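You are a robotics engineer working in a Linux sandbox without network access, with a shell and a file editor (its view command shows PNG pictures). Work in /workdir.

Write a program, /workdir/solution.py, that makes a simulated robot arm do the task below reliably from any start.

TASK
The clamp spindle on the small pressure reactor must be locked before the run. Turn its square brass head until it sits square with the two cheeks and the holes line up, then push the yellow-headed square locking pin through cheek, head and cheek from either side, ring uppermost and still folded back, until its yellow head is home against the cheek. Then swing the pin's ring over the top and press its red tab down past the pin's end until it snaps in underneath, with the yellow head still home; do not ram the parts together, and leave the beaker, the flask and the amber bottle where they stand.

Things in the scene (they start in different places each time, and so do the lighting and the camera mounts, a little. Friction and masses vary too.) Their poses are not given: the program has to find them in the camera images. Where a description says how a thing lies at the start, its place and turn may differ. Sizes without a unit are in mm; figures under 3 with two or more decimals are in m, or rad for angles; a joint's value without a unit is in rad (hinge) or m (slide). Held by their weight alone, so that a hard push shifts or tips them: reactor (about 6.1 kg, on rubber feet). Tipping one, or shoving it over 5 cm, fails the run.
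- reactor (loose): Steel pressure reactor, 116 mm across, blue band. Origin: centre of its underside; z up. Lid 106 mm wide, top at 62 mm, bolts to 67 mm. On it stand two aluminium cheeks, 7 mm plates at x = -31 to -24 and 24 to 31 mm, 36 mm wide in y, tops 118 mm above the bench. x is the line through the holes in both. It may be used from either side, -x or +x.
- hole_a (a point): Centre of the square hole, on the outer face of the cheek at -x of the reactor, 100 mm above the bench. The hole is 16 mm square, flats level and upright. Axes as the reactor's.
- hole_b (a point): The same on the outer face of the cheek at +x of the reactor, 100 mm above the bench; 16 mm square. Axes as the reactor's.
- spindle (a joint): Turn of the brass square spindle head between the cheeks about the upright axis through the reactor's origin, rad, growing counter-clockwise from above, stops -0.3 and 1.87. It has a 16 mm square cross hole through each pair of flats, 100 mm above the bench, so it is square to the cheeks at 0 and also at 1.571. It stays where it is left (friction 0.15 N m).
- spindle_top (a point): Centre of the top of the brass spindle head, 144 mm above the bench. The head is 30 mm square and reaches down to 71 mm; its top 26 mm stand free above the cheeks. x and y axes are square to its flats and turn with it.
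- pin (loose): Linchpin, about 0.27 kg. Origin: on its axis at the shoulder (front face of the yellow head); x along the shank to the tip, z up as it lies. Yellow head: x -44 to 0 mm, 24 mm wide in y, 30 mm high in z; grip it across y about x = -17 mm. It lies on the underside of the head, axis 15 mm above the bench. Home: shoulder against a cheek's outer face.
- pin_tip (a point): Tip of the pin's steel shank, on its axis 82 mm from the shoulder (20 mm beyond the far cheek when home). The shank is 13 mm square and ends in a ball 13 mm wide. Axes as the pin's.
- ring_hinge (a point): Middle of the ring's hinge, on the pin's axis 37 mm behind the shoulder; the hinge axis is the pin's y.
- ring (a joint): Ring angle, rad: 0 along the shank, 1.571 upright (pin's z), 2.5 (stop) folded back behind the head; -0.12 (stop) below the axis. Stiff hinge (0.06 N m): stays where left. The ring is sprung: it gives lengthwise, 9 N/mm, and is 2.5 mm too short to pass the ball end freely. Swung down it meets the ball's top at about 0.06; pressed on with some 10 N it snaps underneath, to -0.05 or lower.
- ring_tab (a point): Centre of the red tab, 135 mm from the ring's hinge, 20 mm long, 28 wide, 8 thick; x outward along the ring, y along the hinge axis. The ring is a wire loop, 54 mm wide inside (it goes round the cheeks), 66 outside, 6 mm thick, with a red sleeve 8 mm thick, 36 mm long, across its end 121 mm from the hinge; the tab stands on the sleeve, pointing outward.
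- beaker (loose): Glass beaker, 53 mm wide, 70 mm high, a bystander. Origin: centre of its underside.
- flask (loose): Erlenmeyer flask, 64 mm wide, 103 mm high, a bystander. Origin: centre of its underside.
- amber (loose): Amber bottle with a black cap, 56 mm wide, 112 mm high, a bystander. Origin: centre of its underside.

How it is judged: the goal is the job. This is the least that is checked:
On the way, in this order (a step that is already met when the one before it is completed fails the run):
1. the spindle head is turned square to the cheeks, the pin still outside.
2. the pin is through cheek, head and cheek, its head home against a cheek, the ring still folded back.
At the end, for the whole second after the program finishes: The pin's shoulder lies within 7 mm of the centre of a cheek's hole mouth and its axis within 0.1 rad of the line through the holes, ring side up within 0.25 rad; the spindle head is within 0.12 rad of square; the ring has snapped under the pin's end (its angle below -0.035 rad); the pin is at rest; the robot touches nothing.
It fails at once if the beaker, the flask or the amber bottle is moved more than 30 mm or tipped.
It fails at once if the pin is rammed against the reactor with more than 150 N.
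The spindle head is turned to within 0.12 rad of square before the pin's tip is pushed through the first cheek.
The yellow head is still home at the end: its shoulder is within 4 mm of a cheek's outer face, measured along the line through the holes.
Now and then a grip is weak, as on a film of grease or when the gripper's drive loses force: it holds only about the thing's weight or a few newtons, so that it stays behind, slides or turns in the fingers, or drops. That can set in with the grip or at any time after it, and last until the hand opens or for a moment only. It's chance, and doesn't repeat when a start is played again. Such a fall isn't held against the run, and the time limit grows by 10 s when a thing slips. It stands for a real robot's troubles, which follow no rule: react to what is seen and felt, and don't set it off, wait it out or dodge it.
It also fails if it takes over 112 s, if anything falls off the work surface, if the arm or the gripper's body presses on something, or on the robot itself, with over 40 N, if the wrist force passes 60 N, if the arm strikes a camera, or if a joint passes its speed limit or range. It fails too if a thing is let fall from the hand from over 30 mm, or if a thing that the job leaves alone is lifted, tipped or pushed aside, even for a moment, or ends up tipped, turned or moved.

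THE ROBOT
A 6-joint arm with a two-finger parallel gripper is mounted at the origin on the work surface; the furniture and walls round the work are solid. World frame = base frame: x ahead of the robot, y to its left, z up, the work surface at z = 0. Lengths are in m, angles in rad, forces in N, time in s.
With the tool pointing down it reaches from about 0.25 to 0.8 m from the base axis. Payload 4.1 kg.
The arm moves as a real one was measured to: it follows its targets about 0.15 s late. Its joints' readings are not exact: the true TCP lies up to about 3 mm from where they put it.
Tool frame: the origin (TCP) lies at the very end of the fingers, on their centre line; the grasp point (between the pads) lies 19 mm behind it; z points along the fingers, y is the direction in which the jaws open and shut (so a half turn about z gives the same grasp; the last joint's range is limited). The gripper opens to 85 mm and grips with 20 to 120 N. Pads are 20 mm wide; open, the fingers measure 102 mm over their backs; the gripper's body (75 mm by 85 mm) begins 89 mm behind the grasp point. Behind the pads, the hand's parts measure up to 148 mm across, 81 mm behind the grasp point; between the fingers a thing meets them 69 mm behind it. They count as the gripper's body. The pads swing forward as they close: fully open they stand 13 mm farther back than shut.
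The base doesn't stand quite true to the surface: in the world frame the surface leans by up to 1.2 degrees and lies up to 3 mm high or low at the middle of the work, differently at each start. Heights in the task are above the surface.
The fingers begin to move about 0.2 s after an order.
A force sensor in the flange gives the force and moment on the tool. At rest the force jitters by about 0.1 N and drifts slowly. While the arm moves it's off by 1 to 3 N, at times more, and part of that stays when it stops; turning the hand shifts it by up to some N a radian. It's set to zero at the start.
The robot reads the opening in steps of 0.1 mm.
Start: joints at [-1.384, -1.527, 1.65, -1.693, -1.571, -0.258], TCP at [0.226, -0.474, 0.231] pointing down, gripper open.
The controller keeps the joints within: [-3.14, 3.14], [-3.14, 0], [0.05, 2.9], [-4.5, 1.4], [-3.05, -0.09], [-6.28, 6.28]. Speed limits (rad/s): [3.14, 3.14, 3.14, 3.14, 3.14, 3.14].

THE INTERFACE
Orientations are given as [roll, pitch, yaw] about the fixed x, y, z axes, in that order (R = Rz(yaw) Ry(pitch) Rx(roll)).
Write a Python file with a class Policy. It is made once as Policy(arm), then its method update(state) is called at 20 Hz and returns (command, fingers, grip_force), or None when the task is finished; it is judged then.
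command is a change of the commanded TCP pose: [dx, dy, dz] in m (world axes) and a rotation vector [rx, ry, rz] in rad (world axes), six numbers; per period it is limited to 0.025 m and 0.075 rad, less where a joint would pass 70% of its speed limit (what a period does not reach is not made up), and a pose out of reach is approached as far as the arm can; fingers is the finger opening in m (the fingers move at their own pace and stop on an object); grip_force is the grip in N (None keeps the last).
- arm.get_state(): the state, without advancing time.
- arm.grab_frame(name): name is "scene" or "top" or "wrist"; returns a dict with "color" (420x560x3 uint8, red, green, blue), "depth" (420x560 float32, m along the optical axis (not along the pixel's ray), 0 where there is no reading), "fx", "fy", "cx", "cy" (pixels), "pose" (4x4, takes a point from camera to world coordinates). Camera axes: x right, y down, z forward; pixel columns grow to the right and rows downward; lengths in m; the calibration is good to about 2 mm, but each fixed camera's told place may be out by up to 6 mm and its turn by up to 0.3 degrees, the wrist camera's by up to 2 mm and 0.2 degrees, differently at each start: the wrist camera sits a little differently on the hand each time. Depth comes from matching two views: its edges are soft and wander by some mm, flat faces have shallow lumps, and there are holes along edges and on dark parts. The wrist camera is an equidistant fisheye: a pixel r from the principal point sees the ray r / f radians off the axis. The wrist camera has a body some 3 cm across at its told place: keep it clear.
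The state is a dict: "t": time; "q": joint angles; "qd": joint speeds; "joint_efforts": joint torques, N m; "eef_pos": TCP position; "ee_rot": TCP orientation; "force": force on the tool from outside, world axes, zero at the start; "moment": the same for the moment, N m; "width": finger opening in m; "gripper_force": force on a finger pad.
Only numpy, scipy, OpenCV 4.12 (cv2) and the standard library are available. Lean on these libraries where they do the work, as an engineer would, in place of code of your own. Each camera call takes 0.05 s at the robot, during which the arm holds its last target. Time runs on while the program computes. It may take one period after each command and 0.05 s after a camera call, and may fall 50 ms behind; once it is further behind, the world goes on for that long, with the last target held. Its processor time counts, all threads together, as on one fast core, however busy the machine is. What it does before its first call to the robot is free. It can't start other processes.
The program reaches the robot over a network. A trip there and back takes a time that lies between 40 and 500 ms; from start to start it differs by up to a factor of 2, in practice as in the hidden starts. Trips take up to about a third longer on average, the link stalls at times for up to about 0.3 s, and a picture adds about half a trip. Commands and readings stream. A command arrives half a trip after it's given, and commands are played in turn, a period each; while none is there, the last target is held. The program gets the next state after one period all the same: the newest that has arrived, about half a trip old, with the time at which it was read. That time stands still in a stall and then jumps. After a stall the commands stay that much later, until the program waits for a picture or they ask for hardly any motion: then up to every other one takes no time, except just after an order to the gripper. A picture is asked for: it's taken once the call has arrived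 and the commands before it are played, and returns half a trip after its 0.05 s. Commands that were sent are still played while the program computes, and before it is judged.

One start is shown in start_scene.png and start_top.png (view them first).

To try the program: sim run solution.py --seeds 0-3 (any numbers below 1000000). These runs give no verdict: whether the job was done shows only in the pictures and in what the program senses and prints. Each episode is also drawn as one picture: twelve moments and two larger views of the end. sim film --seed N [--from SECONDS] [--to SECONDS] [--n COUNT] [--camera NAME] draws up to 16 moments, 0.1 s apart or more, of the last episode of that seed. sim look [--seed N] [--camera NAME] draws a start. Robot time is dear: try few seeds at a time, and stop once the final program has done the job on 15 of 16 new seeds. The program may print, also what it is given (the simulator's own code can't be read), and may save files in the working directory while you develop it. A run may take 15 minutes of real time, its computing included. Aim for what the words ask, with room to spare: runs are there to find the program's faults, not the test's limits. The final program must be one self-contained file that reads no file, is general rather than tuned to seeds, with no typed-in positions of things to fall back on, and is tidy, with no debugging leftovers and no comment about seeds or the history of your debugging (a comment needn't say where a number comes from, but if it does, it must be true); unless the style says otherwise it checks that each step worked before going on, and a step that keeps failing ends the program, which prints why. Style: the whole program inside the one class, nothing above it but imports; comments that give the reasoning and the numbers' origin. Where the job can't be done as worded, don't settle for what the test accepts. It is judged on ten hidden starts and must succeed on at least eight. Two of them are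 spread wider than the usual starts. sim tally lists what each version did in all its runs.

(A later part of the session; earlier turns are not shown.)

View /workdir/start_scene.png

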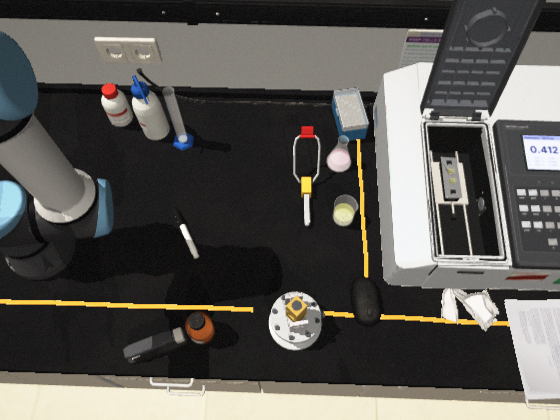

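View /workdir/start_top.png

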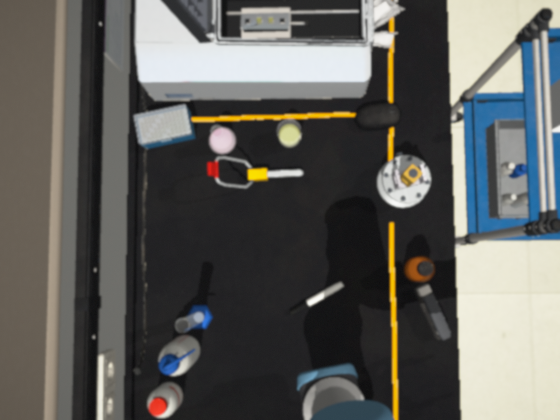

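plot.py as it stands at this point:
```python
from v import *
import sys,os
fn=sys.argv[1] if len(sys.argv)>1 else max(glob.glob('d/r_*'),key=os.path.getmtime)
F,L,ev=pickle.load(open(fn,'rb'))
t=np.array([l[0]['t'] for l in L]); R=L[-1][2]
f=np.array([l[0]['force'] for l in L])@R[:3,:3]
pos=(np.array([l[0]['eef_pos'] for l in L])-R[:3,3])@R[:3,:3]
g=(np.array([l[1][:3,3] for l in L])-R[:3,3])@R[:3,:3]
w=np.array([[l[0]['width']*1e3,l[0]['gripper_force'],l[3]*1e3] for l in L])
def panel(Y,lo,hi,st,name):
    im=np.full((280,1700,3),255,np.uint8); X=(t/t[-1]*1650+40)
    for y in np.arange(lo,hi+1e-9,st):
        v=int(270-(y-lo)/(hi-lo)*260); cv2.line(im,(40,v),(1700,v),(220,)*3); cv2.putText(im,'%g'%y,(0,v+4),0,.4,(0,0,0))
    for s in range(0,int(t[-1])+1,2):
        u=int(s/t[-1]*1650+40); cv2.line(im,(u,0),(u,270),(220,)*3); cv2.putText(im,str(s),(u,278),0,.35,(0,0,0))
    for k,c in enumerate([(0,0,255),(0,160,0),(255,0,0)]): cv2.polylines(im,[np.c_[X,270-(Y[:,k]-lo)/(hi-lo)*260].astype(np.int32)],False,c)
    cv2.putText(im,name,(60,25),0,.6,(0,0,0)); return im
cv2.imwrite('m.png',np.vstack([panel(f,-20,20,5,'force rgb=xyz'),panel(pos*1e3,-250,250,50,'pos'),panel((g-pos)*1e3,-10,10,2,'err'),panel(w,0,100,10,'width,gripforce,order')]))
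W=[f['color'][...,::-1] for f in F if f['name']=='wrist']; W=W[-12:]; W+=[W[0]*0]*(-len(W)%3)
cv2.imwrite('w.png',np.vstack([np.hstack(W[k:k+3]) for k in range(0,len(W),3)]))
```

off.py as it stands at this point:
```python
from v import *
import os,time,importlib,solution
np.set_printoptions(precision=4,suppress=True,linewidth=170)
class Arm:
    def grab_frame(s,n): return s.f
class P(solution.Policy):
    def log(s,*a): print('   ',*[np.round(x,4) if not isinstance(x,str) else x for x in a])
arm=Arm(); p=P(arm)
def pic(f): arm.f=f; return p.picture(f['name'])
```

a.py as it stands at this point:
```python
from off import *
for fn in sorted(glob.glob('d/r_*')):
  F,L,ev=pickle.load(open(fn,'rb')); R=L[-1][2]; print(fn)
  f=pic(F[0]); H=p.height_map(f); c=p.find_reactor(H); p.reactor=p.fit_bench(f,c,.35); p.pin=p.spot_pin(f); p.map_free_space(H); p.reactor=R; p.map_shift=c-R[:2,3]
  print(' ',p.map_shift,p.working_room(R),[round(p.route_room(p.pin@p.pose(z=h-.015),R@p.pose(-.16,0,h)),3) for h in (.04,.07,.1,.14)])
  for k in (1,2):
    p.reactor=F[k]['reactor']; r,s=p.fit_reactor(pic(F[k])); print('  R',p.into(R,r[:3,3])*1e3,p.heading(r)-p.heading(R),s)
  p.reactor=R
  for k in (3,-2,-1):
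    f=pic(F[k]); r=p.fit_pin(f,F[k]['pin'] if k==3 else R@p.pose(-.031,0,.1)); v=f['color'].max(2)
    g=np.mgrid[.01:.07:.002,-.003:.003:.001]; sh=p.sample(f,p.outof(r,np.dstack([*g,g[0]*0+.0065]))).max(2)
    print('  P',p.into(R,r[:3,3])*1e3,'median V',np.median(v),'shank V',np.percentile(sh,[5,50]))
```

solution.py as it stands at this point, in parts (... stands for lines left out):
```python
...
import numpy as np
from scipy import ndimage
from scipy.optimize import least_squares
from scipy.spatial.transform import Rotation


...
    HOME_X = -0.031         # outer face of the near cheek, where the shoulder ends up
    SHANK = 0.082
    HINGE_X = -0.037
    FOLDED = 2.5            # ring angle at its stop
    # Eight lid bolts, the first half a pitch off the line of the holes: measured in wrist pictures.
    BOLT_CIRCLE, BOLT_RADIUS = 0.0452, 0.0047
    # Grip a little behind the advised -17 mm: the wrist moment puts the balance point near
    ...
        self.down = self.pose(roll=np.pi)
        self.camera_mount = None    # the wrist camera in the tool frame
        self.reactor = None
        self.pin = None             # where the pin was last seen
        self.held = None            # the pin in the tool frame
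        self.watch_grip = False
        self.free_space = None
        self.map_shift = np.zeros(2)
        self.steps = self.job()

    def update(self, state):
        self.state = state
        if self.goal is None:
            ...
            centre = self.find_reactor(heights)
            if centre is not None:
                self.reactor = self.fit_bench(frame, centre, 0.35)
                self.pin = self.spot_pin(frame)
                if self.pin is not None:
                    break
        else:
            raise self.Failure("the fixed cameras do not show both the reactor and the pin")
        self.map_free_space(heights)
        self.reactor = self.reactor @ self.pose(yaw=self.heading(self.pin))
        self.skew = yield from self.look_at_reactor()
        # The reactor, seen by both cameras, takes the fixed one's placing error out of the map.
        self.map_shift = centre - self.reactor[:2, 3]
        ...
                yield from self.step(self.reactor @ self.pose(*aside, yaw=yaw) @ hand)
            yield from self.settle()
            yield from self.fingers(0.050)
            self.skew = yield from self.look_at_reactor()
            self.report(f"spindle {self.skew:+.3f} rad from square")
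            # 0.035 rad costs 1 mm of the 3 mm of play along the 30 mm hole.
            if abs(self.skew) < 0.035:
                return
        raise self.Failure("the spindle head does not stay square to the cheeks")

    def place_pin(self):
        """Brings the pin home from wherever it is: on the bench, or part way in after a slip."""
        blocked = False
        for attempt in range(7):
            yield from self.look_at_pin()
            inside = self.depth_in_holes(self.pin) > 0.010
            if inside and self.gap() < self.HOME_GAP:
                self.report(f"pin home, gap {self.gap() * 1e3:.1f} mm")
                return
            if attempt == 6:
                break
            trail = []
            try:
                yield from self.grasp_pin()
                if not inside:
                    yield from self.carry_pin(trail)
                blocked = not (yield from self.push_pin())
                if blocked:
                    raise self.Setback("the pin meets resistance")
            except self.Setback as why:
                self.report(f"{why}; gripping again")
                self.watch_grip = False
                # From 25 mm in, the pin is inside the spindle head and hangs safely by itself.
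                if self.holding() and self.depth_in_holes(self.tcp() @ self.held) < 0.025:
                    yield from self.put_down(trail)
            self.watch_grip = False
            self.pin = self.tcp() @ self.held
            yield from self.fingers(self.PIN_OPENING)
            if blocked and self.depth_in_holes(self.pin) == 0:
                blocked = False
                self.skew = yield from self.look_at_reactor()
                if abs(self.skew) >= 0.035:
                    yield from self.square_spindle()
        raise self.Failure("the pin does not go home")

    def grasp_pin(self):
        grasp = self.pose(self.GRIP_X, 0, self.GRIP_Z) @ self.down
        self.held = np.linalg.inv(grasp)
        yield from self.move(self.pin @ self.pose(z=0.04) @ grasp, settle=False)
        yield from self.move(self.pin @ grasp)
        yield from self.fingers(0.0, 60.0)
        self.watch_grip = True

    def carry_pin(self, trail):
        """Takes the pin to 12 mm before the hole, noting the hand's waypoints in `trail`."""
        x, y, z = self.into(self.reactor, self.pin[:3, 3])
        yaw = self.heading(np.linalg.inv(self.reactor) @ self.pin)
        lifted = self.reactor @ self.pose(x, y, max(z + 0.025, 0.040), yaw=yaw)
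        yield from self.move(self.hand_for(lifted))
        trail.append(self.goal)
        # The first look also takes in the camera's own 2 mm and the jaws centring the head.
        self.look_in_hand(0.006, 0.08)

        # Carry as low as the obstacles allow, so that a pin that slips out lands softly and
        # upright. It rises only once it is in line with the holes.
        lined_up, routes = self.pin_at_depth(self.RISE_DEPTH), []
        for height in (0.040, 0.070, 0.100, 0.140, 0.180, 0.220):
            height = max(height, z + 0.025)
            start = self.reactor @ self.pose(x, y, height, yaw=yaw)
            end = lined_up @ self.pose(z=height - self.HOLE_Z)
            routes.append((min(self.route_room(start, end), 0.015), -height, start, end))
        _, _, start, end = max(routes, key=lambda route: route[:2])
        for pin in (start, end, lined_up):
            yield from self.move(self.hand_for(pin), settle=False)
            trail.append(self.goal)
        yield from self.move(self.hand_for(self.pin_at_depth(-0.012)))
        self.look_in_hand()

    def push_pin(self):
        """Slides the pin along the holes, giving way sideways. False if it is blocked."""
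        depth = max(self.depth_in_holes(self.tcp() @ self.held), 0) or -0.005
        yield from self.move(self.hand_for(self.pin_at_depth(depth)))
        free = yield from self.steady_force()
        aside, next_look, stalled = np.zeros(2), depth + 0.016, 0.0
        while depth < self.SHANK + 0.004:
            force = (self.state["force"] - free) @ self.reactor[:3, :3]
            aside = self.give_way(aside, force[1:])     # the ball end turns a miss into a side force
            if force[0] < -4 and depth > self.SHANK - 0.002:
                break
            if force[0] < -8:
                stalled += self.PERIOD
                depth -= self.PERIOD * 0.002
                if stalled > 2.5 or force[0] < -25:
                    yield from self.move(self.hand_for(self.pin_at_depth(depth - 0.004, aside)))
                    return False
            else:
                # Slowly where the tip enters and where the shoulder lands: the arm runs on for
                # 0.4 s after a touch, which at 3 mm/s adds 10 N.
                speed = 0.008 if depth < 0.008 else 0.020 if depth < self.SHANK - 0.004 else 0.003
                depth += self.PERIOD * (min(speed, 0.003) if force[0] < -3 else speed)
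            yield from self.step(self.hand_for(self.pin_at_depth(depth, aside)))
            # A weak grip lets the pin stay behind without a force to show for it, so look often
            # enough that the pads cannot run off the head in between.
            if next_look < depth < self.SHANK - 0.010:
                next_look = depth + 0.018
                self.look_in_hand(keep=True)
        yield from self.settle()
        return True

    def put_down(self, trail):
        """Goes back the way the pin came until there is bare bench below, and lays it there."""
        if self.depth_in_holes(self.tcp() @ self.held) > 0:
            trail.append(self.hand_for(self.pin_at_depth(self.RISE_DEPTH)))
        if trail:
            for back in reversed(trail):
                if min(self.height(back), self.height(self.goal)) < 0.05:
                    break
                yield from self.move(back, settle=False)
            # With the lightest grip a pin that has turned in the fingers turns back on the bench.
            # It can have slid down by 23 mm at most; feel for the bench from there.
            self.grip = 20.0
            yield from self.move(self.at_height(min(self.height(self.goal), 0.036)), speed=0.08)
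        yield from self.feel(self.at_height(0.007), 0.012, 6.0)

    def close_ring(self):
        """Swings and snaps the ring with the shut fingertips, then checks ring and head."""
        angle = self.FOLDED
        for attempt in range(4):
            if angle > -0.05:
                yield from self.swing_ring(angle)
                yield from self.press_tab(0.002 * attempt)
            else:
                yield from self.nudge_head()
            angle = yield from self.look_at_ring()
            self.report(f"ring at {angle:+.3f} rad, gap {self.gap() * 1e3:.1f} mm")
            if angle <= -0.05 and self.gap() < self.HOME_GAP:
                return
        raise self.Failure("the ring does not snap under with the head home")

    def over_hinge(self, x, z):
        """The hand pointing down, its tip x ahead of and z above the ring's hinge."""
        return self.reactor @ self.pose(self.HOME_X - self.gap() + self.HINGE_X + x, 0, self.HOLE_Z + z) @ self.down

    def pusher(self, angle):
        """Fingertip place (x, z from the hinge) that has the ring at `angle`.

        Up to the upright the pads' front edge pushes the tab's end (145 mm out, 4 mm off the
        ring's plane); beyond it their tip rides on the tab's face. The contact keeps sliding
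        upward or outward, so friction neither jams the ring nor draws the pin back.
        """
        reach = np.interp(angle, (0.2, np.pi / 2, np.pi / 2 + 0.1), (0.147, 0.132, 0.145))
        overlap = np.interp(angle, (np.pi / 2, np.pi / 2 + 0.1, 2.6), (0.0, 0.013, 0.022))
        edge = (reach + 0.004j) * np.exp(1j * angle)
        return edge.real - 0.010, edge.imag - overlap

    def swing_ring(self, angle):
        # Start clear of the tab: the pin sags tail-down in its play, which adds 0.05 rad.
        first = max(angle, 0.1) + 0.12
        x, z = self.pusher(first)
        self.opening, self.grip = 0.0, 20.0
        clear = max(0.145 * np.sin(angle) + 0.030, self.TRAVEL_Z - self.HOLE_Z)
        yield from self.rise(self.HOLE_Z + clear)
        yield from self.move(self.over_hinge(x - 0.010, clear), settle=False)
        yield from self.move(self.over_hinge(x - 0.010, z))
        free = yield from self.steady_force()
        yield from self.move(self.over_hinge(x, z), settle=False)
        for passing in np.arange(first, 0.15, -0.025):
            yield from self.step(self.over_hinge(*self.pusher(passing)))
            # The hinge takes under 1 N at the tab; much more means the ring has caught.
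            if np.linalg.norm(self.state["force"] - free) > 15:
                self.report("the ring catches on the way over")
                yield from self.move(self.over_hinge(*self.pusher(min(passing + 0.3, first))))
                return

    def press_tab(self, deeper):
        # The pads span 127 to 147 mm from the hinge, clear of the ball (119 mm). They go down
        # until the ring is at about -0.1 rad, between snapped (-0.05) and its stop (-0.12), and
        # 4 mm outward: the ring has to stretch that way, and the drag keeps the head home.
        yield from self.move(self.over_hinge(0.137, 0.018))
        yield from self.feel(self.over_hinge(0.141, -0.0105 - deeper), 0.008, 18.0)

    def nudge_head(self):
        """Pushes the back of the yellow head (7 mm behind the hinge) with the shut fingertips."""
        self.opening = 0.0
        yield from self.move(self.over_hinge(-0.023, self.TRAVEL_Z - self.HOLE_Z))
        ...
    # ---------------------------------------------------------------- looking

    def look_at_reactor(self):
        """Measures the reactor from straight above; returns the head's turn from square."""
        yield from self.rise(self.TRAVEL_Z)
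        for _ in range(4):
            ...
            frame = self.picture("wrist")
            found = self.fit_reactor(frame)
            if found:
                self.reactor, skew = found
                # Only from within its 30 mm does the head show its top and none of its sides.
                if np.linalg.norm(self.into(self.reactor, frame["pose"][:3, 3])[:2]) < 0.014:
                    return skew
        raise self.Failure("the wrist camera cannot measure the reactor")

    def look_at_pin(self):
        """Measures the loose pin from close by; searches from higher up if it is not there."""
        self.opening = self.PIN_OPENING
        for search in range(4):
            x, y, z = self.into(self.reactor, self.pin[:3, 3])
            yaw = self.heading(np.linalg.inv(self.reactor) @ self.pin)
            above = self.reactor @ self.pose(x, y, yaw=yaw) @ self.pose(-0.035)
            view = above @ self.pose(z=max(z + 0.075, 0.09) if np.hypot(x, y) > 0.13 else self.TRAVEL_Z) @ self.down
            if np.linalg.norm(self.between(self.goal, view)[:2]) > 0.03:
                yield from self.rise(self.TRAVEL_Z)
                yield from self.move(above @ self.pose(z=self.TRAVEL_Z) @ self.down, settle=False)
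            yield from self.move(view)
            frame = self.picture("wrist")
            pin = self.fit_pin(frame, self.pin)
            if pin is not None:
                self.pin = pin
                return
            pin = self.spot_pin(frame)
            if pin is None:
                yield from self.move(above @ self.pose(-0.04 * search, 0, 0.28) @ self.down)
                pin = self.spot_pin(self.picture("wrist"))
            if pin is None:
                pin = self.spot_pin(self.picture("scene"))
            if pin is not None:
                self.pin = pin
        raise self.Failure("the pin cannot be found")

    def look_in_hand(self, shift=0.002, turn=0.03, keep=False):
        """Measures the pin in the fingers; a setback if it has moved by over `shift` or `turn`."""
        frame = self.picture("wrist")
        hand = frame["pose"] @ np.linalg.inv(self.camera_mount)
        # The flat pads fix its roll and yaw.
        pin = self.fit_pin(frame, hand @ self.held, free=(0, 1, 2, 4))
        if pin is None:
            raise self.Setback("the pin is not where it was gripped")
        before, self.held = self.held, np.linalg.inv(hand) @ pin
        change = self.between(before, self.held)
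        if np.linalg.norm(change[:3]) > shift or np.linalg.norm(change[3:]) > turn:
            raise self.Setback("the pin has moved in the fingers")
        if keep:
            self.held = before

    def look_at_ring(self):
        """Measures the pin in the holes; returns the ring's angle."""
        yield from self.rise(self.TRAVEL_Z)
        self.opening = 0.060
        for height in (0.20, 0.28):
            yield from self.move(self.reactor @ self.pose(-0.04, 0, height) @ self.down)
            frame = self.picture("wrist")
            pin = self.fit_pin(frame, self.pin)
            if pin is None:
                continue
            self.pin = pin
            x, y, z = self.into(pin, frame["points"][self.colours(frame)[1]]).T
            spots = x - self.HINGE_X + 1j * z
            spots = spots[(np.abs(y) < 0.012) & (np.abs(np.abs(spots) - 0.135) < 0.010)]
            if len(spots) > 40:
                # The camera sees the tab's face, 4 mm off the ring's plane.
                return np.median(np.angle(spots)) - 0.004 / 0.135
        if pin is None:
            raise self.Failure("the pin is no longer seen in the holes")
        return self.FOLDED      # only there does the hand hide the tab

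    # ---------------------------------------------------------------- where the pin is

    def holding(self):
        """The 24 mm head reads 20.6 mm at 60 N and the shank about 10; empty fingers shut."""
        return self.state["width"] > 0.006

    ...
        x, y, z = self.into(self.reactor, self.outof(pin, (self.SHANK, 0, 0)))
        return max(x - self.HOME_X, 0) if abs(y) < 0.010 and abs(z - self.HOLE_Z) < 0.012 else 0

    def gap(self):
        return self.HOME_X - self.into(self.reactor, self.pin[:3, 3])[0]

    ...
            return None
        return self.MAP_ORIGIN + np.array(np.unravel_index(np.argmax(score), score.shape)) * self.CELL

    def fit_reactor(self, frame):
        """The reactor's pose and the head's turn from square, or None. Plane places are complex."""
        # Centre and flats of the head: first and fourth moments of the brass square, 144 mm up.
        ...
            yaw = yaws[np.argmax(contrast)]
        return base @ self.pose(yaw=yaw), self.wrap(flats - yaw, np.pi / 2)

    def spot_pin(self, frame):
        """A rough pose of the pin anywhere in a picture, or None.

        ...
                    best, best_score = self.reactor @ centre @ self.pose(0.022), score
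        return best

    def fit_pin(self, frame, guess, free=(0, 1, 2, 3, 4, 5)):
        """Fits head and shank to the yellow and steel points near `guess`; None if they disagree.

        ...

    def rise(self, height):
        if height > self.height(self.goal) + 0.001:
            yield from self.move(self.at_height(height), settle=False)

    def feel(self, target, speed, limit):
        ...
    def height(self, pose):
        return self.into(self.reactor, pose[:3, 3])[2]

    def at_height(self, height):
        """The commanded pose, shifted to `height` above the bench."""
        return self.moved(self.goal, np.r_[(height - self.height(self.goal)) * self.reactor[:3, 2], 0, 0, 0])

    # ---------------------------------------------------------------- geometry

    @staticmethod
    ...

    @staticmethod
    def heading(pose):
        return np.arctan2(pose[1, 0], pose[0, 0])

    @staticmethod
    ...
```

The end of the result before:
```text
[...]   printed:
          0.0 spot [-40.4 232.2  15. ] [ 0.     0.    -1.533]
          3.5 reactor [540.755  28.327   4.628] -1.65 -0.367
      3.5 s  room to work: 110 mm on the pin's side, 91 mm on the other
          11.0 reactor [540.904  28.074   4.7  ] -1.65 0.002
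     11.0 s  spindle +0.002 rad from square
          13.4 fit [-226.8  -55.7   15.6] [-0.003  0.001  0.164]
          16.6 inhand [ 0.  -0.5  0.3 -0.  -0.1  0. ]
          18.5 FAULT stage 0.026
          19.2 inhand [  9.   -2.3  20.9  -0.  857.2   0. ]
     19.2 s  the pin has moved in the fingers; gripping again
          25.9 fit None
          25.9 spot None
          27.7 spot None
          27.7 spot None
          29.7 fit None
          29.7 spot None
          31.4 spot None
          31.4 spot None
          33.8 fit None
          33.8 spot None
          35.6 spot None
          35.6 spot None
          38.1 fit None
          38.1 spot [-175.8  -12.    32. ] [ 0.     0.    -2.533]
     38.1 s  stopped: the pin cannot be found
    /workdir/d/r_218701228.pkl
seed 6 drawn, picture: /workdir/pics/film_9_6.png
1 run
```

```bash
cd /workdir; sim film --seed 6 --from 18.6 --to 26 --n 12; python3 plot.py d/r_218701228.pkl; python3 -c "
import pickle
F,L,ev=pickle.load(open('d/r_218640620.pkl','rb'))
print([(round(l[0]['t'],1),round(l[0]['width'],4),round(l[0]['gripper_force'],1)) for l in L[280:560:12]])"
```

View /workdir/w.png

View /workdir/m.png

```text
picture: /workdir/pics/part_0_6.png
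[(15.3, 0.046, 0.0), (15.9, 0.0206, 60.8), (16.5, 0.0238, 60.0), (17.4, 0.0238, 60.0), (18.0, 0.0238, 60.0), (18.6, 0.0238, 60.0), (19.2, 0.0238, 60.0), (20.1, 0.0238, 60.0), (20.7, 0.0238, 60.0), (21.3, 0.0238, 60.0), (21.9, 0.0238, 60.0), (22.7, 0.0238, 60.0), (23.6, 0.0238, 60.0), (24.2, 0.0238, 60.0), (25.0, 0.0238, 60.0), (25.9, 0.0238, 60.0), (26.5, 0.0238, 60.0), (27.1, 0.0238, 60.0), (27.7, 0.0238, 60.0), (28.3, 0.0238, 60.0), (28.9, 0.0238, 60.0), (29.5, 0.0385, 0.0), (30.1, 0.046, 0.0), (30.7, 0.046, 0.0)]
```

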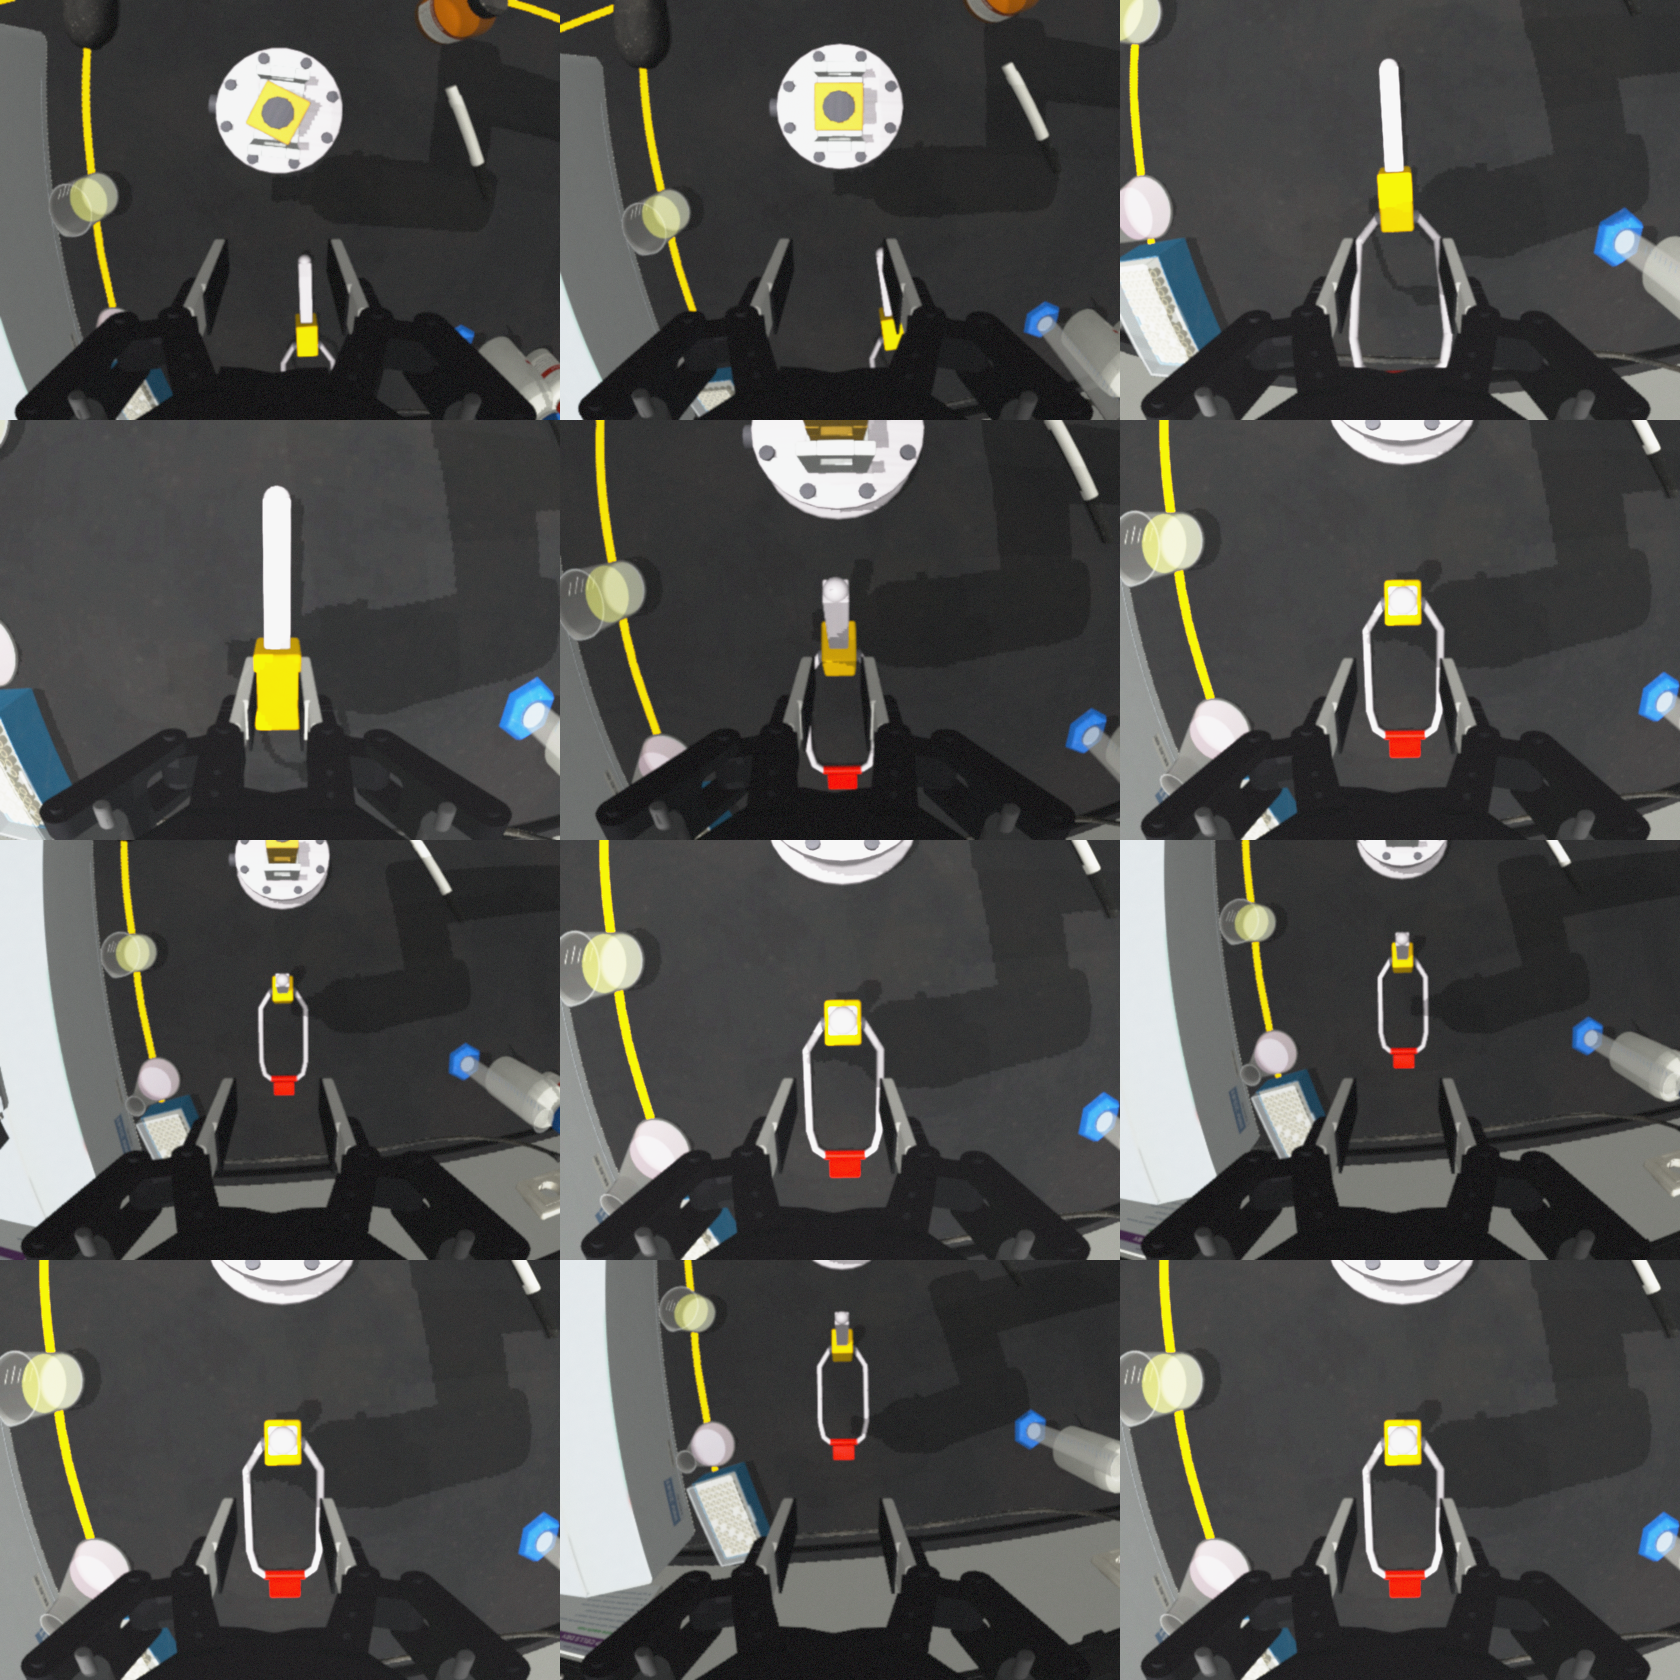

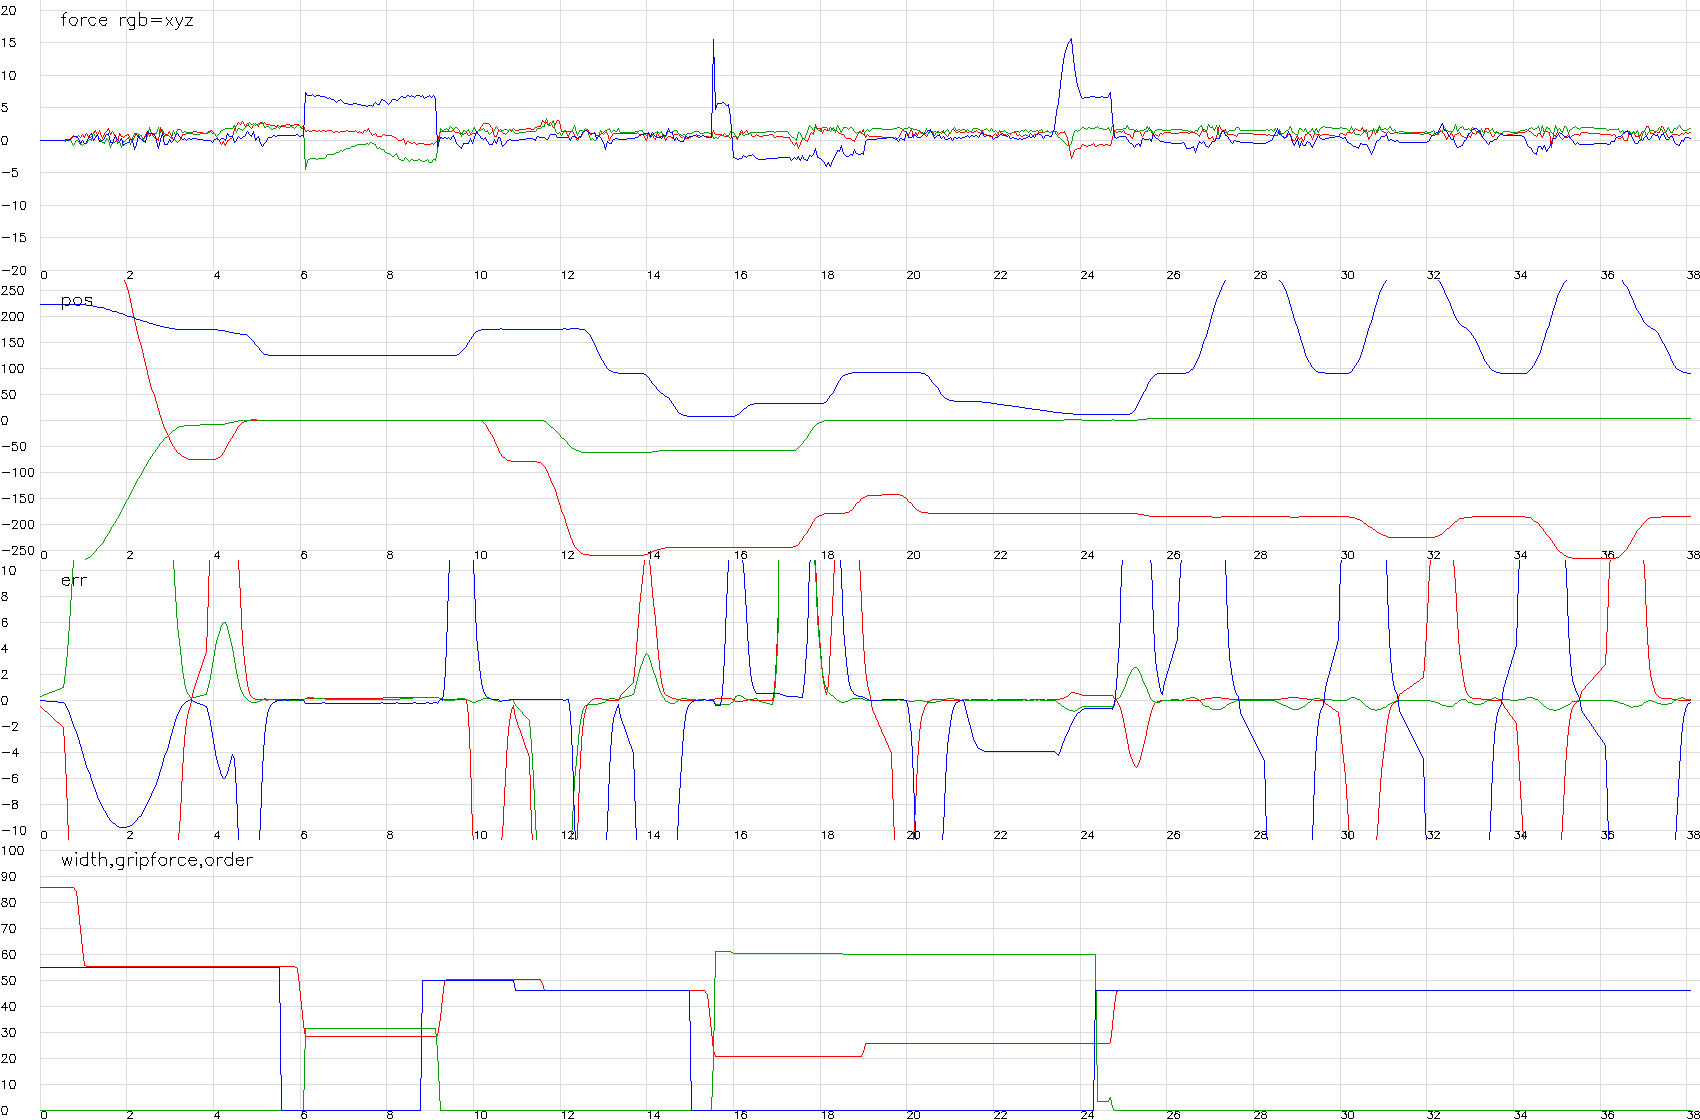

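```bash
cd /workdir; python3 - <<'E'
s=open('solution.py').read()
def rep(a,b):
    global s
    assert s.count(a)==1,(s.count(a),a); s=s.replace(a,b)
def span(a,b,new):
    global s
    i=s.index(a); j=s.index(b,i); s=s[:i]+new+s[j:]
rep("from scipy.spatial.transform","from scipy.spatial import cKDTree\nfrom scipy.spatial.transform")
rep("self.pin = self.spot_pin(frame)\n                if self.pin is not None:","self.pin = self.spot_pin(frame, lying=True)\n                if self.pin is not None:")
rep('''        self.pin = None             # where the pin was last seen
''','''        self.skew = None            # the spindle head's turn from square
        self.pin = None             # where the pin was last seen
        self.ring = self.FOLDED     # and its ring's angle
        self.pin_bed = None         # where the pin lay at first: a place known to have room for it
''')
span("    def place_pin(self):","    def close_ring(self):",'''    def place_pin(self):
        """Brings the pin home from wherever it is; after every try it is let go and seen anew."""
        yield from self.look_at_pin()
        self.pin_bed = self.upright(self.pin)
        for _ in range(8):
            inside = self.depth_in_holes(self.pin) > 0.010
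            roll, rise = self.attitude(self.pin)
            if self.pin[2, 2] < -0.3:
                raise self.Failure("the pin has fallen on its back")
            if not inside and (abs(roll) > 0.3 or rise > 0.65):
                self.report("the pin has tumbled; laying it flat")
                yield from self.lay_pin_flat(roll, rise)
            elif self.ring < 2.15:
                self.report("the ring has been knocked up; folding it back")
                yield from self.fold_ring()
            else:
                yield from self.insert_pin(inside)
            yield from self.look_at_pin()
            if self.depth_in_holes(self.pin) > 0 and self.gap() < self.HOME_GAP:
                self.report(f"pin home, gap {self.gap() * 1e3:.1f} mm")
                return
        raise self.Failure("the pin does not go home")

    def insert_pin(self, inside):
        """One try at gripping the pin and pushing it home; ends with the hand open."""
        trail, blocked = [], False
        try:
            yield from self.grasp_pin(self.pin @ self.pose(self.GRIP_X, 0, self.GRIP_Z) @ self.down)
            self.watch_grip = True
            if not inside:
                yield from self.carry_pin(trail)
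            blocked = not (yield from self.push_pin())
            if blocked:
                raise self.Setback("the pin meets resistance")
        except self.Setback as why:
            self.report(f"{why}; gripping again")
            self.watch_grip = False
            yield from self.settle()
            held = self.look_in_hand()
            self.held = self.held if held is None else held
            # From 25 mm in, the pin is inside the spindle head and hangs safely by itself.
            if self.holding() and self.depth_in_holes(self.tcp() @ self.held) < 0.025:
                yield from self.retrace(trail)
                yield from self.put_down()
        yield from self.release_pin()
        if blocked and self.depth_in_holes(self.pin) == 0:
            # Either the reactor is not where it was thought to be, or the head has turned.
            yield from self.look_at_reactor()
            if abs(self.skew) >= self.SQUARE:
                yield from self.square_spindle()

    def grasp_pin(self, hand):
        self.held = np.linalg.inv(hand) @ self.pin
        before = hand @ self.pose(z=-0.05)
        yield from self.move(self.at_height(before, max(self.height(self.goal), self.height(before))), settle=False)
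        yield from self.move(before, settle=False)
        yield from self.move(hand)
        yield from self.fingers(0.0, 60.0)

    def release_pin(self):
        self.watch_grip = False
        self.pin = self.tcp() @ self.held
        yield from self.fingers(max(self.PIN_OPENING, self.state["width"] + 0.015))

    def carry_pin(self, trail):
        """Takes the pin into line with the holes, noting the hand's waypoints in `trail`."""
        lifted = self.upright(self.pin)
        lifted = self.at_height(lifted, self.height(self.pin) + 0.025)
        yield from self.move(self.hand_for(lifted))
        trail.append(self.goal)
        # The first look also takes in the camera's own 2 mm and the jaws centring the head.
        self.held = self.check_grip(0.006, 0.08)

        # Carry as low as the obstacles allow (15 mm of room is enough), so that a pin that
        # slips out lands softly and upright. It rises only once it is in line with the holes.
        lined_up = self.pin_at_depth(self.RISE_DEPTH)
        routes = [(self.at_height(lifted, height), self.at_height(lined_up, height))
                  for height in self.height(lifted) + np.arange(0, 0.19, 0.03)]
        for pin in (*max(routes, key=lambda route: min(self.route_room(*route), 0.015)), lined_up):
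            yield from self.move(self.hand_for(pin), settle=False)
            trail.append(self.goal)
        yield from self.settle()
        self.held = self.check_grip()

    def push_pin(self):
        """Slides the pin along the holes, giving way sideways. False if it is blocked."""
        depth = self.depth_in_holes(self.goal @ self.held) or -0.002
        free = yield from self.steady_force()
        yield from self.move(self.hand_for(self.pin_at_depth(depth)), settle=False)
        aside, next_look, stalled = np.zeros(2), depth + 0.014, 0.0
        while depth < self.SHANK + 0.004:
            force = (self.state["force"] - free) @ self.reactor[:3, :3]
            aside = self.give_way(aside, force[1:])     # the ball end turns a miss into a side force
            if force[0] < -4 and depth > self.SHANK - 0.002:
                break
            if force[0] < -8:
                stalled += self.PERIOD
                depth -= self.PERIOD * 0.002
                if stalled > 2.5 or force[0] < -25:
                    yield from self.move(self.hand_for(self.pin_at_depth(depth - 0.004, aside)))
                    return False
            else:
                # Slowly where the tip enters and where the shoulder lands: the arm runs on for
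                # 0.4 s after a touch, which at 3 mm/s adds 10 N.
                speed = 0.008 if depth < 0.008 else 0.020 if depth < self.SHANK - 0.004 else 0.003
                depth += self.PERIOD * (0.003 if force[0] < -3 else speed)
            yield from self.step(self.hand_for(self.pin_at_depth(depth, aside)))
            # A weak grip lets the pin stay behind without a force to show for it, so look often
            # enough that the pads cannot run off the head in between.
            if next_look < depth < self.SHANK - 0.010:
                next_look = depth + 0.018
                self.check_grip()
        yield from self.settle()
        return True

    def retrace(self, trail):
        """Goes back the way the pin came until there is only bench below it."""
        if not trail and self.depth_in_holes(self.goal @ self.held) > 0:
            trail = [self.hand_for(self.pin_at_depth(self.RISE_DEPTH))]
        for back in reversed(trail):
            if min(self.height(back), self.height(self.goal)) < 0.045:
                break
            yield from self.move(back, settle=False)
        yield from self.settle()

    def put_down(self):
        """Lowers the head to 2 mm above the bench, or until the pin is felt to rest."""
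        # With the lightest grip a pin that has turned in the fingers turns back on the bench.
        self.grip = 20.0
        corners = [(x, y, z) for x in (-0.044, 0) for y in (-0.012, 0.012) for z in (-0.015, 0.015)]
        head = self.outof(self.goal @ self.held, corners)
        open_tips = self.outof(self.goal, [(x, y, 0) for x in (-0.01, 0.01) for y in (-0.034, 0.034)])
        way = min(self.into(self.reactor, head)[:, 2].min() - 0.002, self.into(self.reactor, open_tips)[:, 2].min() - 0.005)
        if way > 0:
            yield from self.feel(self.at_height(self.goal, self.height(self.goal) - way), 0.020, 5.0)

    def lay_pin_flat(self, roll, rise):
        """Returns a pin that sits on its tail or lies on its side to its first place.

        The hand cannot turn through the whole angle so near the bench. It need only bring the pin
        well past its balance (about 0.7 rad of rise, 0.55 of roll); then it falls flat by itself.
        """
        level = self.upright(self.pin @ self.pose(self.GRIP_X + 0.004))     # clear of the hinge
        lean = min(rise, 0.75)
        self.opening = 0.058    # the head is 38 mm across its edges
        yield from self.grasp_pin(level @ self.pose(pitch=-lean) @ self.pose(z=self.GRIP_Z) @ self.down)
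        if self.holding():
            turned = self.pose(self.GRIP_X, roll=-np.clip(roll, -0.65, 0.65), pitch=min(rise - lean, 0.3))
            bed = self.pin_bed @ turned @ self.down
            yield from self.rise(self.TRAVEL_Z)
            yield from self.move(self.at_height(bed, self.TRAVEL_Z), settle=False)
            yield from self.move(self.at_height(bed, 0.045))
            yield from self.put_down()
        yield from self.release_pin()

    def fold_ring(self):
        """Pushes the ring back to just short of its stop with the shut fingertips.

        They slide inward along the tab, so that their drag holds the pin down.
        """
        hinge = self.upright(self.pin @ self.pose(self.HINGE_X))
        angles = np.arange(self.ring - 0.2, self.FOLDED - 0.05, 0.02)
        edges = (np.linspace(0.138, 0.128, len(angles)) - 0.004j) * np.exp(1j * angles)
        path = [hinge @ self.pose(edge.real + 0.010, 0, edge.imag) @ self.down for edge in edges]
        self.opening, self.grip = 0.0, 20.0
        yield from self.rise(self.height(hinge) + 0.165)
        yield from self.move(self.at_height(path[0], self.height(self.goal)))
        yield from self.move(path[0])
        for hand in path:
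            yield from self.step(hand)
        yield from self.settle()

''')
span("    def close_ring(self):","    def over_hinge",'''    def close_ring(self):
        """Swings and snaps the ring with the shut fingertips, then checks ring and head."""
        for attempt in range(4):
            if self.ring > self.SNAPPED:
                if (yield from self.swing_ring()):
                    yield from self.press_tab(0.002 * attempt)
            else:
                yield from self.nudge_head()
            yield from self.look_at_ring()
            self.report(f"ring at {self.ring:+.3f} rad, gap {self.gap() * 1e3:.1f} mm")
            if self.ring <= self.SNAPPED and self.gap() < self.HOME_GAP:
                return
        raise self.Failure("the ring does not snap under with the head home")

''')
rep('''    def swing_ring(self, angle):
        # Start clear of the tab: the pin sags tail-down in its play, which adds 0.05 rad.
        first = max(angle, 0.1) + 0.12
''','''    def swing_ring(self):
        """Pushes the ring over until it is just above the ball. False if it catches."""
        # Start clear of the tab: the pin sags tail-down in its play, which adds 0.05 rad.
        first = max(self.ring, 0.1) + 0.12
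''')
rep("0.145 * np.sin(angle) + 0.030","0.145 * np.sin(self.ring) + 0.030")
rep('''min(passing + 0.3, first))))
                return
''','''min(passing + 0.3, first))))
                return False
        return True
''')
rep("    FOLDED = 2.5            # ring angle at its stop\n","    FOLDED, SNAPPED = 2.5, -0.05    # ring angles\n    SQUARE = 0.035          # this much skew costs 1 mm of the 3 mm of play along the head's 30 mm hole\n")
rep('''            # 0.035 rad costs 1 mm of the 3 mm of play along the 30 mm hole.
            if abs(self.skew) < 0.035:''','''            if abs(self.skew) < self.SQUARE:''')
s=s.replace("self.skew = yield from self.look_at_reactor()","yield from self.look_at_reactor()")
rep("from straight above; returns the head's turn from square.","and its spindle head from straight above.")
rep("self.reactor, skew = found","self.reactor, self.skew = found")
rep("                    return skew\n","                    return\n")
span("    def look_at_pin(self):","    # ---------------------------------------------------------------- where",'''    def look_at_pin(self):
        """Measures the loose pin and its ring; searches from higher up if it is not there."""
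        yield from self.rise(self.TRAVEL_Z)
        self.opening, search = 0.060, 0
        for _ in range(5):
            # From 70 mm behind the shoulder both the tip and the tab are in the picture.
            view = self.upright(self.pin) @ self.pose(-0.07 - 0.03 * search) @ self.down
            yield from self.move(self.at_height(view, 0.28 if search else self.TRAVEL_Z))
            frame = self.picture("wrist")
            if not search and self.measure_pin(frame, self.pin):
                return
            found = self.spot_pin(frame)
            if found is None and search:
                found = self.spot_pin(self.picture("scene"), lying=True)
            if found is None:
                search += 1
            else:
                self.pin, search = found, 0
        raise self.Failure("the pin cannot be found")

    def look_at_ring(self):
        """Measures the pin in the holes, from where the tab shows at any angle but fully back."""
        yield from self.rise(self.TRAVEL_Z)
        self.opening = 0.060
        for height in (0.20, 0.28):
            view = self.reactor @ self.pose(-0.04, 0, max(height, self.height(self.goal))) @ self.down
            yield from self.move(view)
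            if self.measure_pin(self.picture("wrist"), self.pin):
                return
        raise self.Failure("the pin is no longer seen in the holes")

    def measure_pin(self, frame, guess):
        """Updates the pin's pose and ring angle; False if the picture does not bear out `guess`."""
        pin = self.fit_pin(frame, guess)
        if pin is None:
            return False
        tab = self.into(pin, frame["points"][self.colours(frame)[1]]) - (self.HINGE_X, 0, 0)
        tab = tab[np.abs(np.linalg.norm(tab, axis=1) - 0.135) < 0.012]
        ring = self.FOLDED      # only there does the hand hide the tab
        if len(tab) > 40:
            x, y, z = np.median(tab, axis=0)
            # The head is nearly square, so only the tab tells a fit that is a quarter turn out.
            if abs(y) > 0.03 or z < -0.03:
                return False
            # The camera sees the tab's upper face, 4 mm off the ring's plane.
            ring = np.arctan2(z, x) - 0.004 / 0.135 * np.sign(x)
        self.pin, self.ring = pin, ring
        return True

    def look_in_hand(self):
        """The pin's pose in the tool frame, or None. The flat pads fix its roll and yaw."""
        frame = self.picture("wrist")
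        hand = frame["pose"] @ np.linalg.inv(self.camera_mount)
        pin = self.fit_pin(frame, hand @ self.held, free=(0, 1, 2, 4))
        return None if pin is None else np.linalg.inv(hand) @ pin

    def check_grip(self, shift=0.002, turn=0.03):
        """Like look_in_hand, but a setback if the pin has moved by over `shift` or `turn`."""
        held = self.look_in_hand()
        if held is None:
            raise self.Setback("the pin is not where it was gripped")
        change = self.between(self.held, held)
        if np.linalg.norm(change[:3]) > shift or np.linalg.norm(change[3:]) > turn:
            raise self.Setback("the pin has moved in the fingers")
        return held

''')
rep('''    def gap(self):''','''    def upright(self, pin):
        """The same place and heading, but level with the bench."""
        local = np.linalg.inv(self.reactor) @ pin
        return self.reactor @ self.pose(*local[:3, 3], yaw=self.heading(local))

    def attitude(self, pin):
        """How far the pin is rolled, and how steeply its shank rises."""
        rise, roll, _ = np.arcsin(np.clip(self.reactor[:3, 2] @ pin[:3, :3], -1, 1))
        return roll, rise

    def gap(self):''')
rep('''        return np.arctan2(pose[1, 0], pose[0, 0])''','''        """The way x points in plan; y still tells it when x stands on end."""
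        return np.arctan2(pose[1, 0] - pose[0, 1], pose[0, 0] + pose[1, 1])''')
span("    def spot_pin(self","    def fit_pin(self",'''    def spot_pin(self, frame, lying=False):
        """A rough pose of the pin anywhere in a picture, or None.

        It is a raised yellow patch (the bench's tape is flat) with a narrow steel bar running out
        from it, best of all with the red tab on another side. The fixed cameras' depth is too
        soft to tell more than the heading, so for them it is taken to be `lying` flat.
        """
        points = self.into(self.reactor, frame["points"])
        radius, z = np.hypot(points[..., 0], points[..., 1]), points[..., 2]
        loose = (radius > np.where(z < 0.075, 0.062, 0.040)) & (z > 0.008) & (z < 0.14)
        yellow, red, grey = self.colours(frame)
        labels, _ = ndimage.label(yellow & loose & (z > 0.012))
        yaw, rise = np.meshgrid(np.arange(0, 2 * np.pi, 0.05), 0 if lying else np.arange(0, 1.7, 0.1))
        yaw, rise = yaw.ravel(), rise.ravel()
        axes = np.c_[np.cos(yaw) * np.cos(rise), np.sin(yaw) * np.cos(rise), np.sin(rise)]
        across = np.c_[-np.sin(yaw), np.cos(yaw), 0 * yaw][:, None]
        bars = axes[:, None] * np.linspace(0.034, 0.096, 8)[:, None]
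        lenient = np.array([1, 1, 0.5])     # heights are the less certain
        best, best_score = None, 0.7
        for label in np.flatnonzero(np.bincount(labels.ravel())[1:] >= 40) + 1:
            patch = points[labels == label]
            middle = patch.mean(axis=0) - (0, 0, 0.008)     # what is seen is mostly its top
            steel, tab = points[grey & loose] - middle, points[red] - middle
            steel = steel[np.linalg.norm(steel, axis=1) < 0.12]
            tab = tab[np.abs(np.linalg.norm(tab, axis=1) - 0.135) < 0.035]
            if not 0.008 < np.linalg.norm(patch.std(axis=0)) < 0.026 or len(steel) < 40:
                continue
            tree = cKDTree(steel * lenient)
            on, left, right = (
                np.isfinite(tree.query((bars + offset * across) * lenient, distance_upper_bound=0.006)[0]).mean(axis=1)
                for offset in (0, -0.02, 0.02))
            score, up = on - (left + right) / 2, np.array([0, 0, 1.0])
            if len(tab) > 10:
                score += 0.4 * (axes @ np.median(tab, axis=0) < 0.04)
                up = up if lying else np.median(tab, axis=0)
            if score.max() > best_score:
                best_score = score.max()
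                axis = axes[(score == best_score) & (axes @ axes[np.argmax(score)] > 0.95)].mean(axis=0)
                pin = self.pose(*middle)
                pin[:3, :3] = Rotation.align_vectors([axis, up], [(1, 0, 0), (0, 0, 1)], [np.inf, 1])[0].as_matrix()
                best = self.reactor @ pin @ self.pose(0.022)
        return best

''')
span("    def at_height(self","    # ---------------------------------------------------------------- geometry",'''    def at_height(self, pose, height):
        """The pose shifted to `height` above the bench."""
        return self.moved(pose, np.r_[(height - self.height(pose)) * self.reactor[:3, 2], 0, 0, 0])

''')
rep("self.move(self.at_height(height), settle=False)","self.move(self.at_height(self.goal, height), settle=False)")
rep('''        try:
            yield from self.grasp_pin(self.pin @''','''        self.opening = self.PIN_OPENING
        try:
            yield from self.grasp_pin(self.pin @''')
open('solution.py','w').write(s)
w=open('wrap.txt').read()
i=w.index("    def spot_pin"); j=w.index("    def fit_reactor")
w=w[:i]+'''    def spot_pin(s,f,**k):
        r=super().spot_pin(f,**k); s.log('spot',*s.rel(r)); return r
    def measure_pin(s,f,g):
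        r=super().measure_pin(f,g); s.log('pin',str(r),*s.rel(s.pin),'ring',s.ring); return r
'''+w[j:]
i=w.index("    def fit_pin"); j=w.index("    def spot_pin"); w=w[:i]+w[j:]
i=w.index("    def look_in_hand"); j=w.index("    def update")
w=w[:i]+'''    def look_in_hand(s):
        r=super().look_in_hand(); c=None if r is None else (s.between(s.held,r)*1e3).round(1)
        if c is None or np.linalg.norm(c[:3])>.7 or abs(c[4])>10: s.log('inhand',str(c))
        return r
'''+w[j:]
open('wrap.txt','w').write(w)
E
cat > a.py <<'E'
from off import *
from scipy.spatial.transform import Rotation
def rel(T):
    if T is None: return 'None'
    T=np.linalg.inv(p.reactor)@T; return f"{(T[:3,3]*1e3).round(1)} h{p.heading(T):.3f} {np.round(p.attitude(p.reactor@T),3)}"
for fn in sorted(glob.glob('d/r_*')):
  F,L,ev=pickle.load(open(fn,'rb')); R=L[-1][2]; print(fn)
  f=pic(F[0]); H=p.height_map(f); c=p.find_reactor(H); p.reactor=p.fit_bench(f,c,.35); t=time.time(); g=p.spot_pin(f,lying=True); t=time.time()-t; p.reactor=R; print('  top',rel(g),round(t,3))
  for k in ([3] if '01228' not in fn else range(3,len(F))):
    f=pic(F[k]); t=time.time(); g=p.spot_pin(f,lying=f['name']!='wrist'); t=time.time()-t
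    ok=g is not None and f['name']=='wrist' and p.measure_pin(f,g)
    print('  ',k,f['name'],rel(g),round(t,3),ok and (rel(p.pin),round(p.ring,2)))
E
python3 a.py
```

```text
d/r_218123872.pkl
  top [-264.5  -95.3   19. ] h0.666 [-0.004 -0.007] 0.022
   3 wrist [-263.8  -98.    22.8] h0.624 [-0.043  0.05 ] 0.054 ('[-265.   -98.5   16.3] h0.638 [-0.002 -0.006]', 2.5)
d/r_218465361.pkl
  top [-205.8  -52.8   20.2] h-0.112 [-0.005  0.   ] 0.019
   3 wrist [-208.8  -49.2   21.9] h-0.062 [0.   0.05] 0.05 ('[-209.5  -49.4   15.2] h-0.082 [ 0.003 -0.   ]', 2.5)
d/r_218465417.pkl
  top [-163.6  -50.7    9.2] h-0.586 [-0.006 -0.005] 0.029
   3 wrist [-153.   -46.3   21.9] h-0.558 [-0.006  0.05 ] 0.055 ('[-153.8  -45.5   15.3] h-0.561 [-0.001 -0.002]', np.float64(2.08))
d/r_218465515.pkl
  top [-306.9 -281.8    7.1] h0.747 [-0.002 -0.009] 0.021
   3 wrist [-306.1 -274.4   22.7] h0.750 [0.   0.05] 0.059 ('[-306.7 -274.8   15.8] h0.758 [-0.008 -0.   ]', 2.5)
d/r_218465650.pkl
  top [-255.  -137.7   21.2] h-0.335 [-0.002 -0.006] 0.021
   3 wrist [-255.7 -140.4   22.1] h-0.351 [-0.109  0.057] 0.053 ('[-256.4 -139.6   15.2] h-0.346 [ 0.011 -0.002]', 2.5)
d/r_218640620.pkl
  top [-185.    78.9   14.6] h-0.095 [ 0.    -0.003] 0.02
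   3 wrist [-182.7   80.1   22. ] h-0.133 [0.   0.05] 0.061 ('[-183.8   80.4   15.4] h-0.130 [-0.005 -0.001]', 2.5)
d/r_218701228.pkl
  top [-225.2  -58.1   13.2] h0.166 [-0.002 -0.003] 0.02
   3 wrist [-225.7  -55.2   22.6] h0.174 [-0.032  0.05 ] 0.058 ('[-226.8  -55.7   15.6] h0.164 [-0.003 -0.001]', 2.5)
   4 wrist [-224.1  -54.6   46.7] h0.175 [0.   0.05] 0.06 ('[-226.7  -55.    40. ] h0.172 [ 0.006 -0.   ]', 2.5)
   5 wrist [-139.5   -0.5   51.9] h0.016 [-0.011  0.924] 0.047 ('[-141.4    0.1   43.9] h0.020 [-0.002  0.923]', np.float64(2.29))
   6 wrist [-152.7    2.5   60.8] h0.058 [-0.08   1.351] 0.047 False
   7 wrist [-157.2    0.7   53.5] h0.021 [-0.009  1.371] 0.044 ('[-154.2    0.7   45.9] h-0.009 [-0.001  1.36 ]', np.float64(1.83))
   8 scene None 0.02 False
   9 wrist [-153.7    2.5   59.3] h0.066 [-0.074  1.4  ] 0.05 False
   10 wrist [-158.9    1.    56.5] h0.014 [0.009 1.34 ] 0.042 ('[-153.9    0.7   51.7] h-0.011 [-0.016  1.326]', np.float64(1.91))
   11 scene None 0.021 False
   12 wrist [-153.3    2.4   57.6] h0.066 [-0.093  1.35 ] 0.048 False
   13 wrist [-159.2    2.3   53.9] h0.018 [0.001 1.349] 0.042 ('[-154.8    2.1   47.2] h0.066 [0.021 1.347]', np.float64(1.85))
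   14 scene None 0.018 False
   15 wrist [-153.7    1.3   59.8] h0.031 [-0.034  1.382] 0.046 False
```

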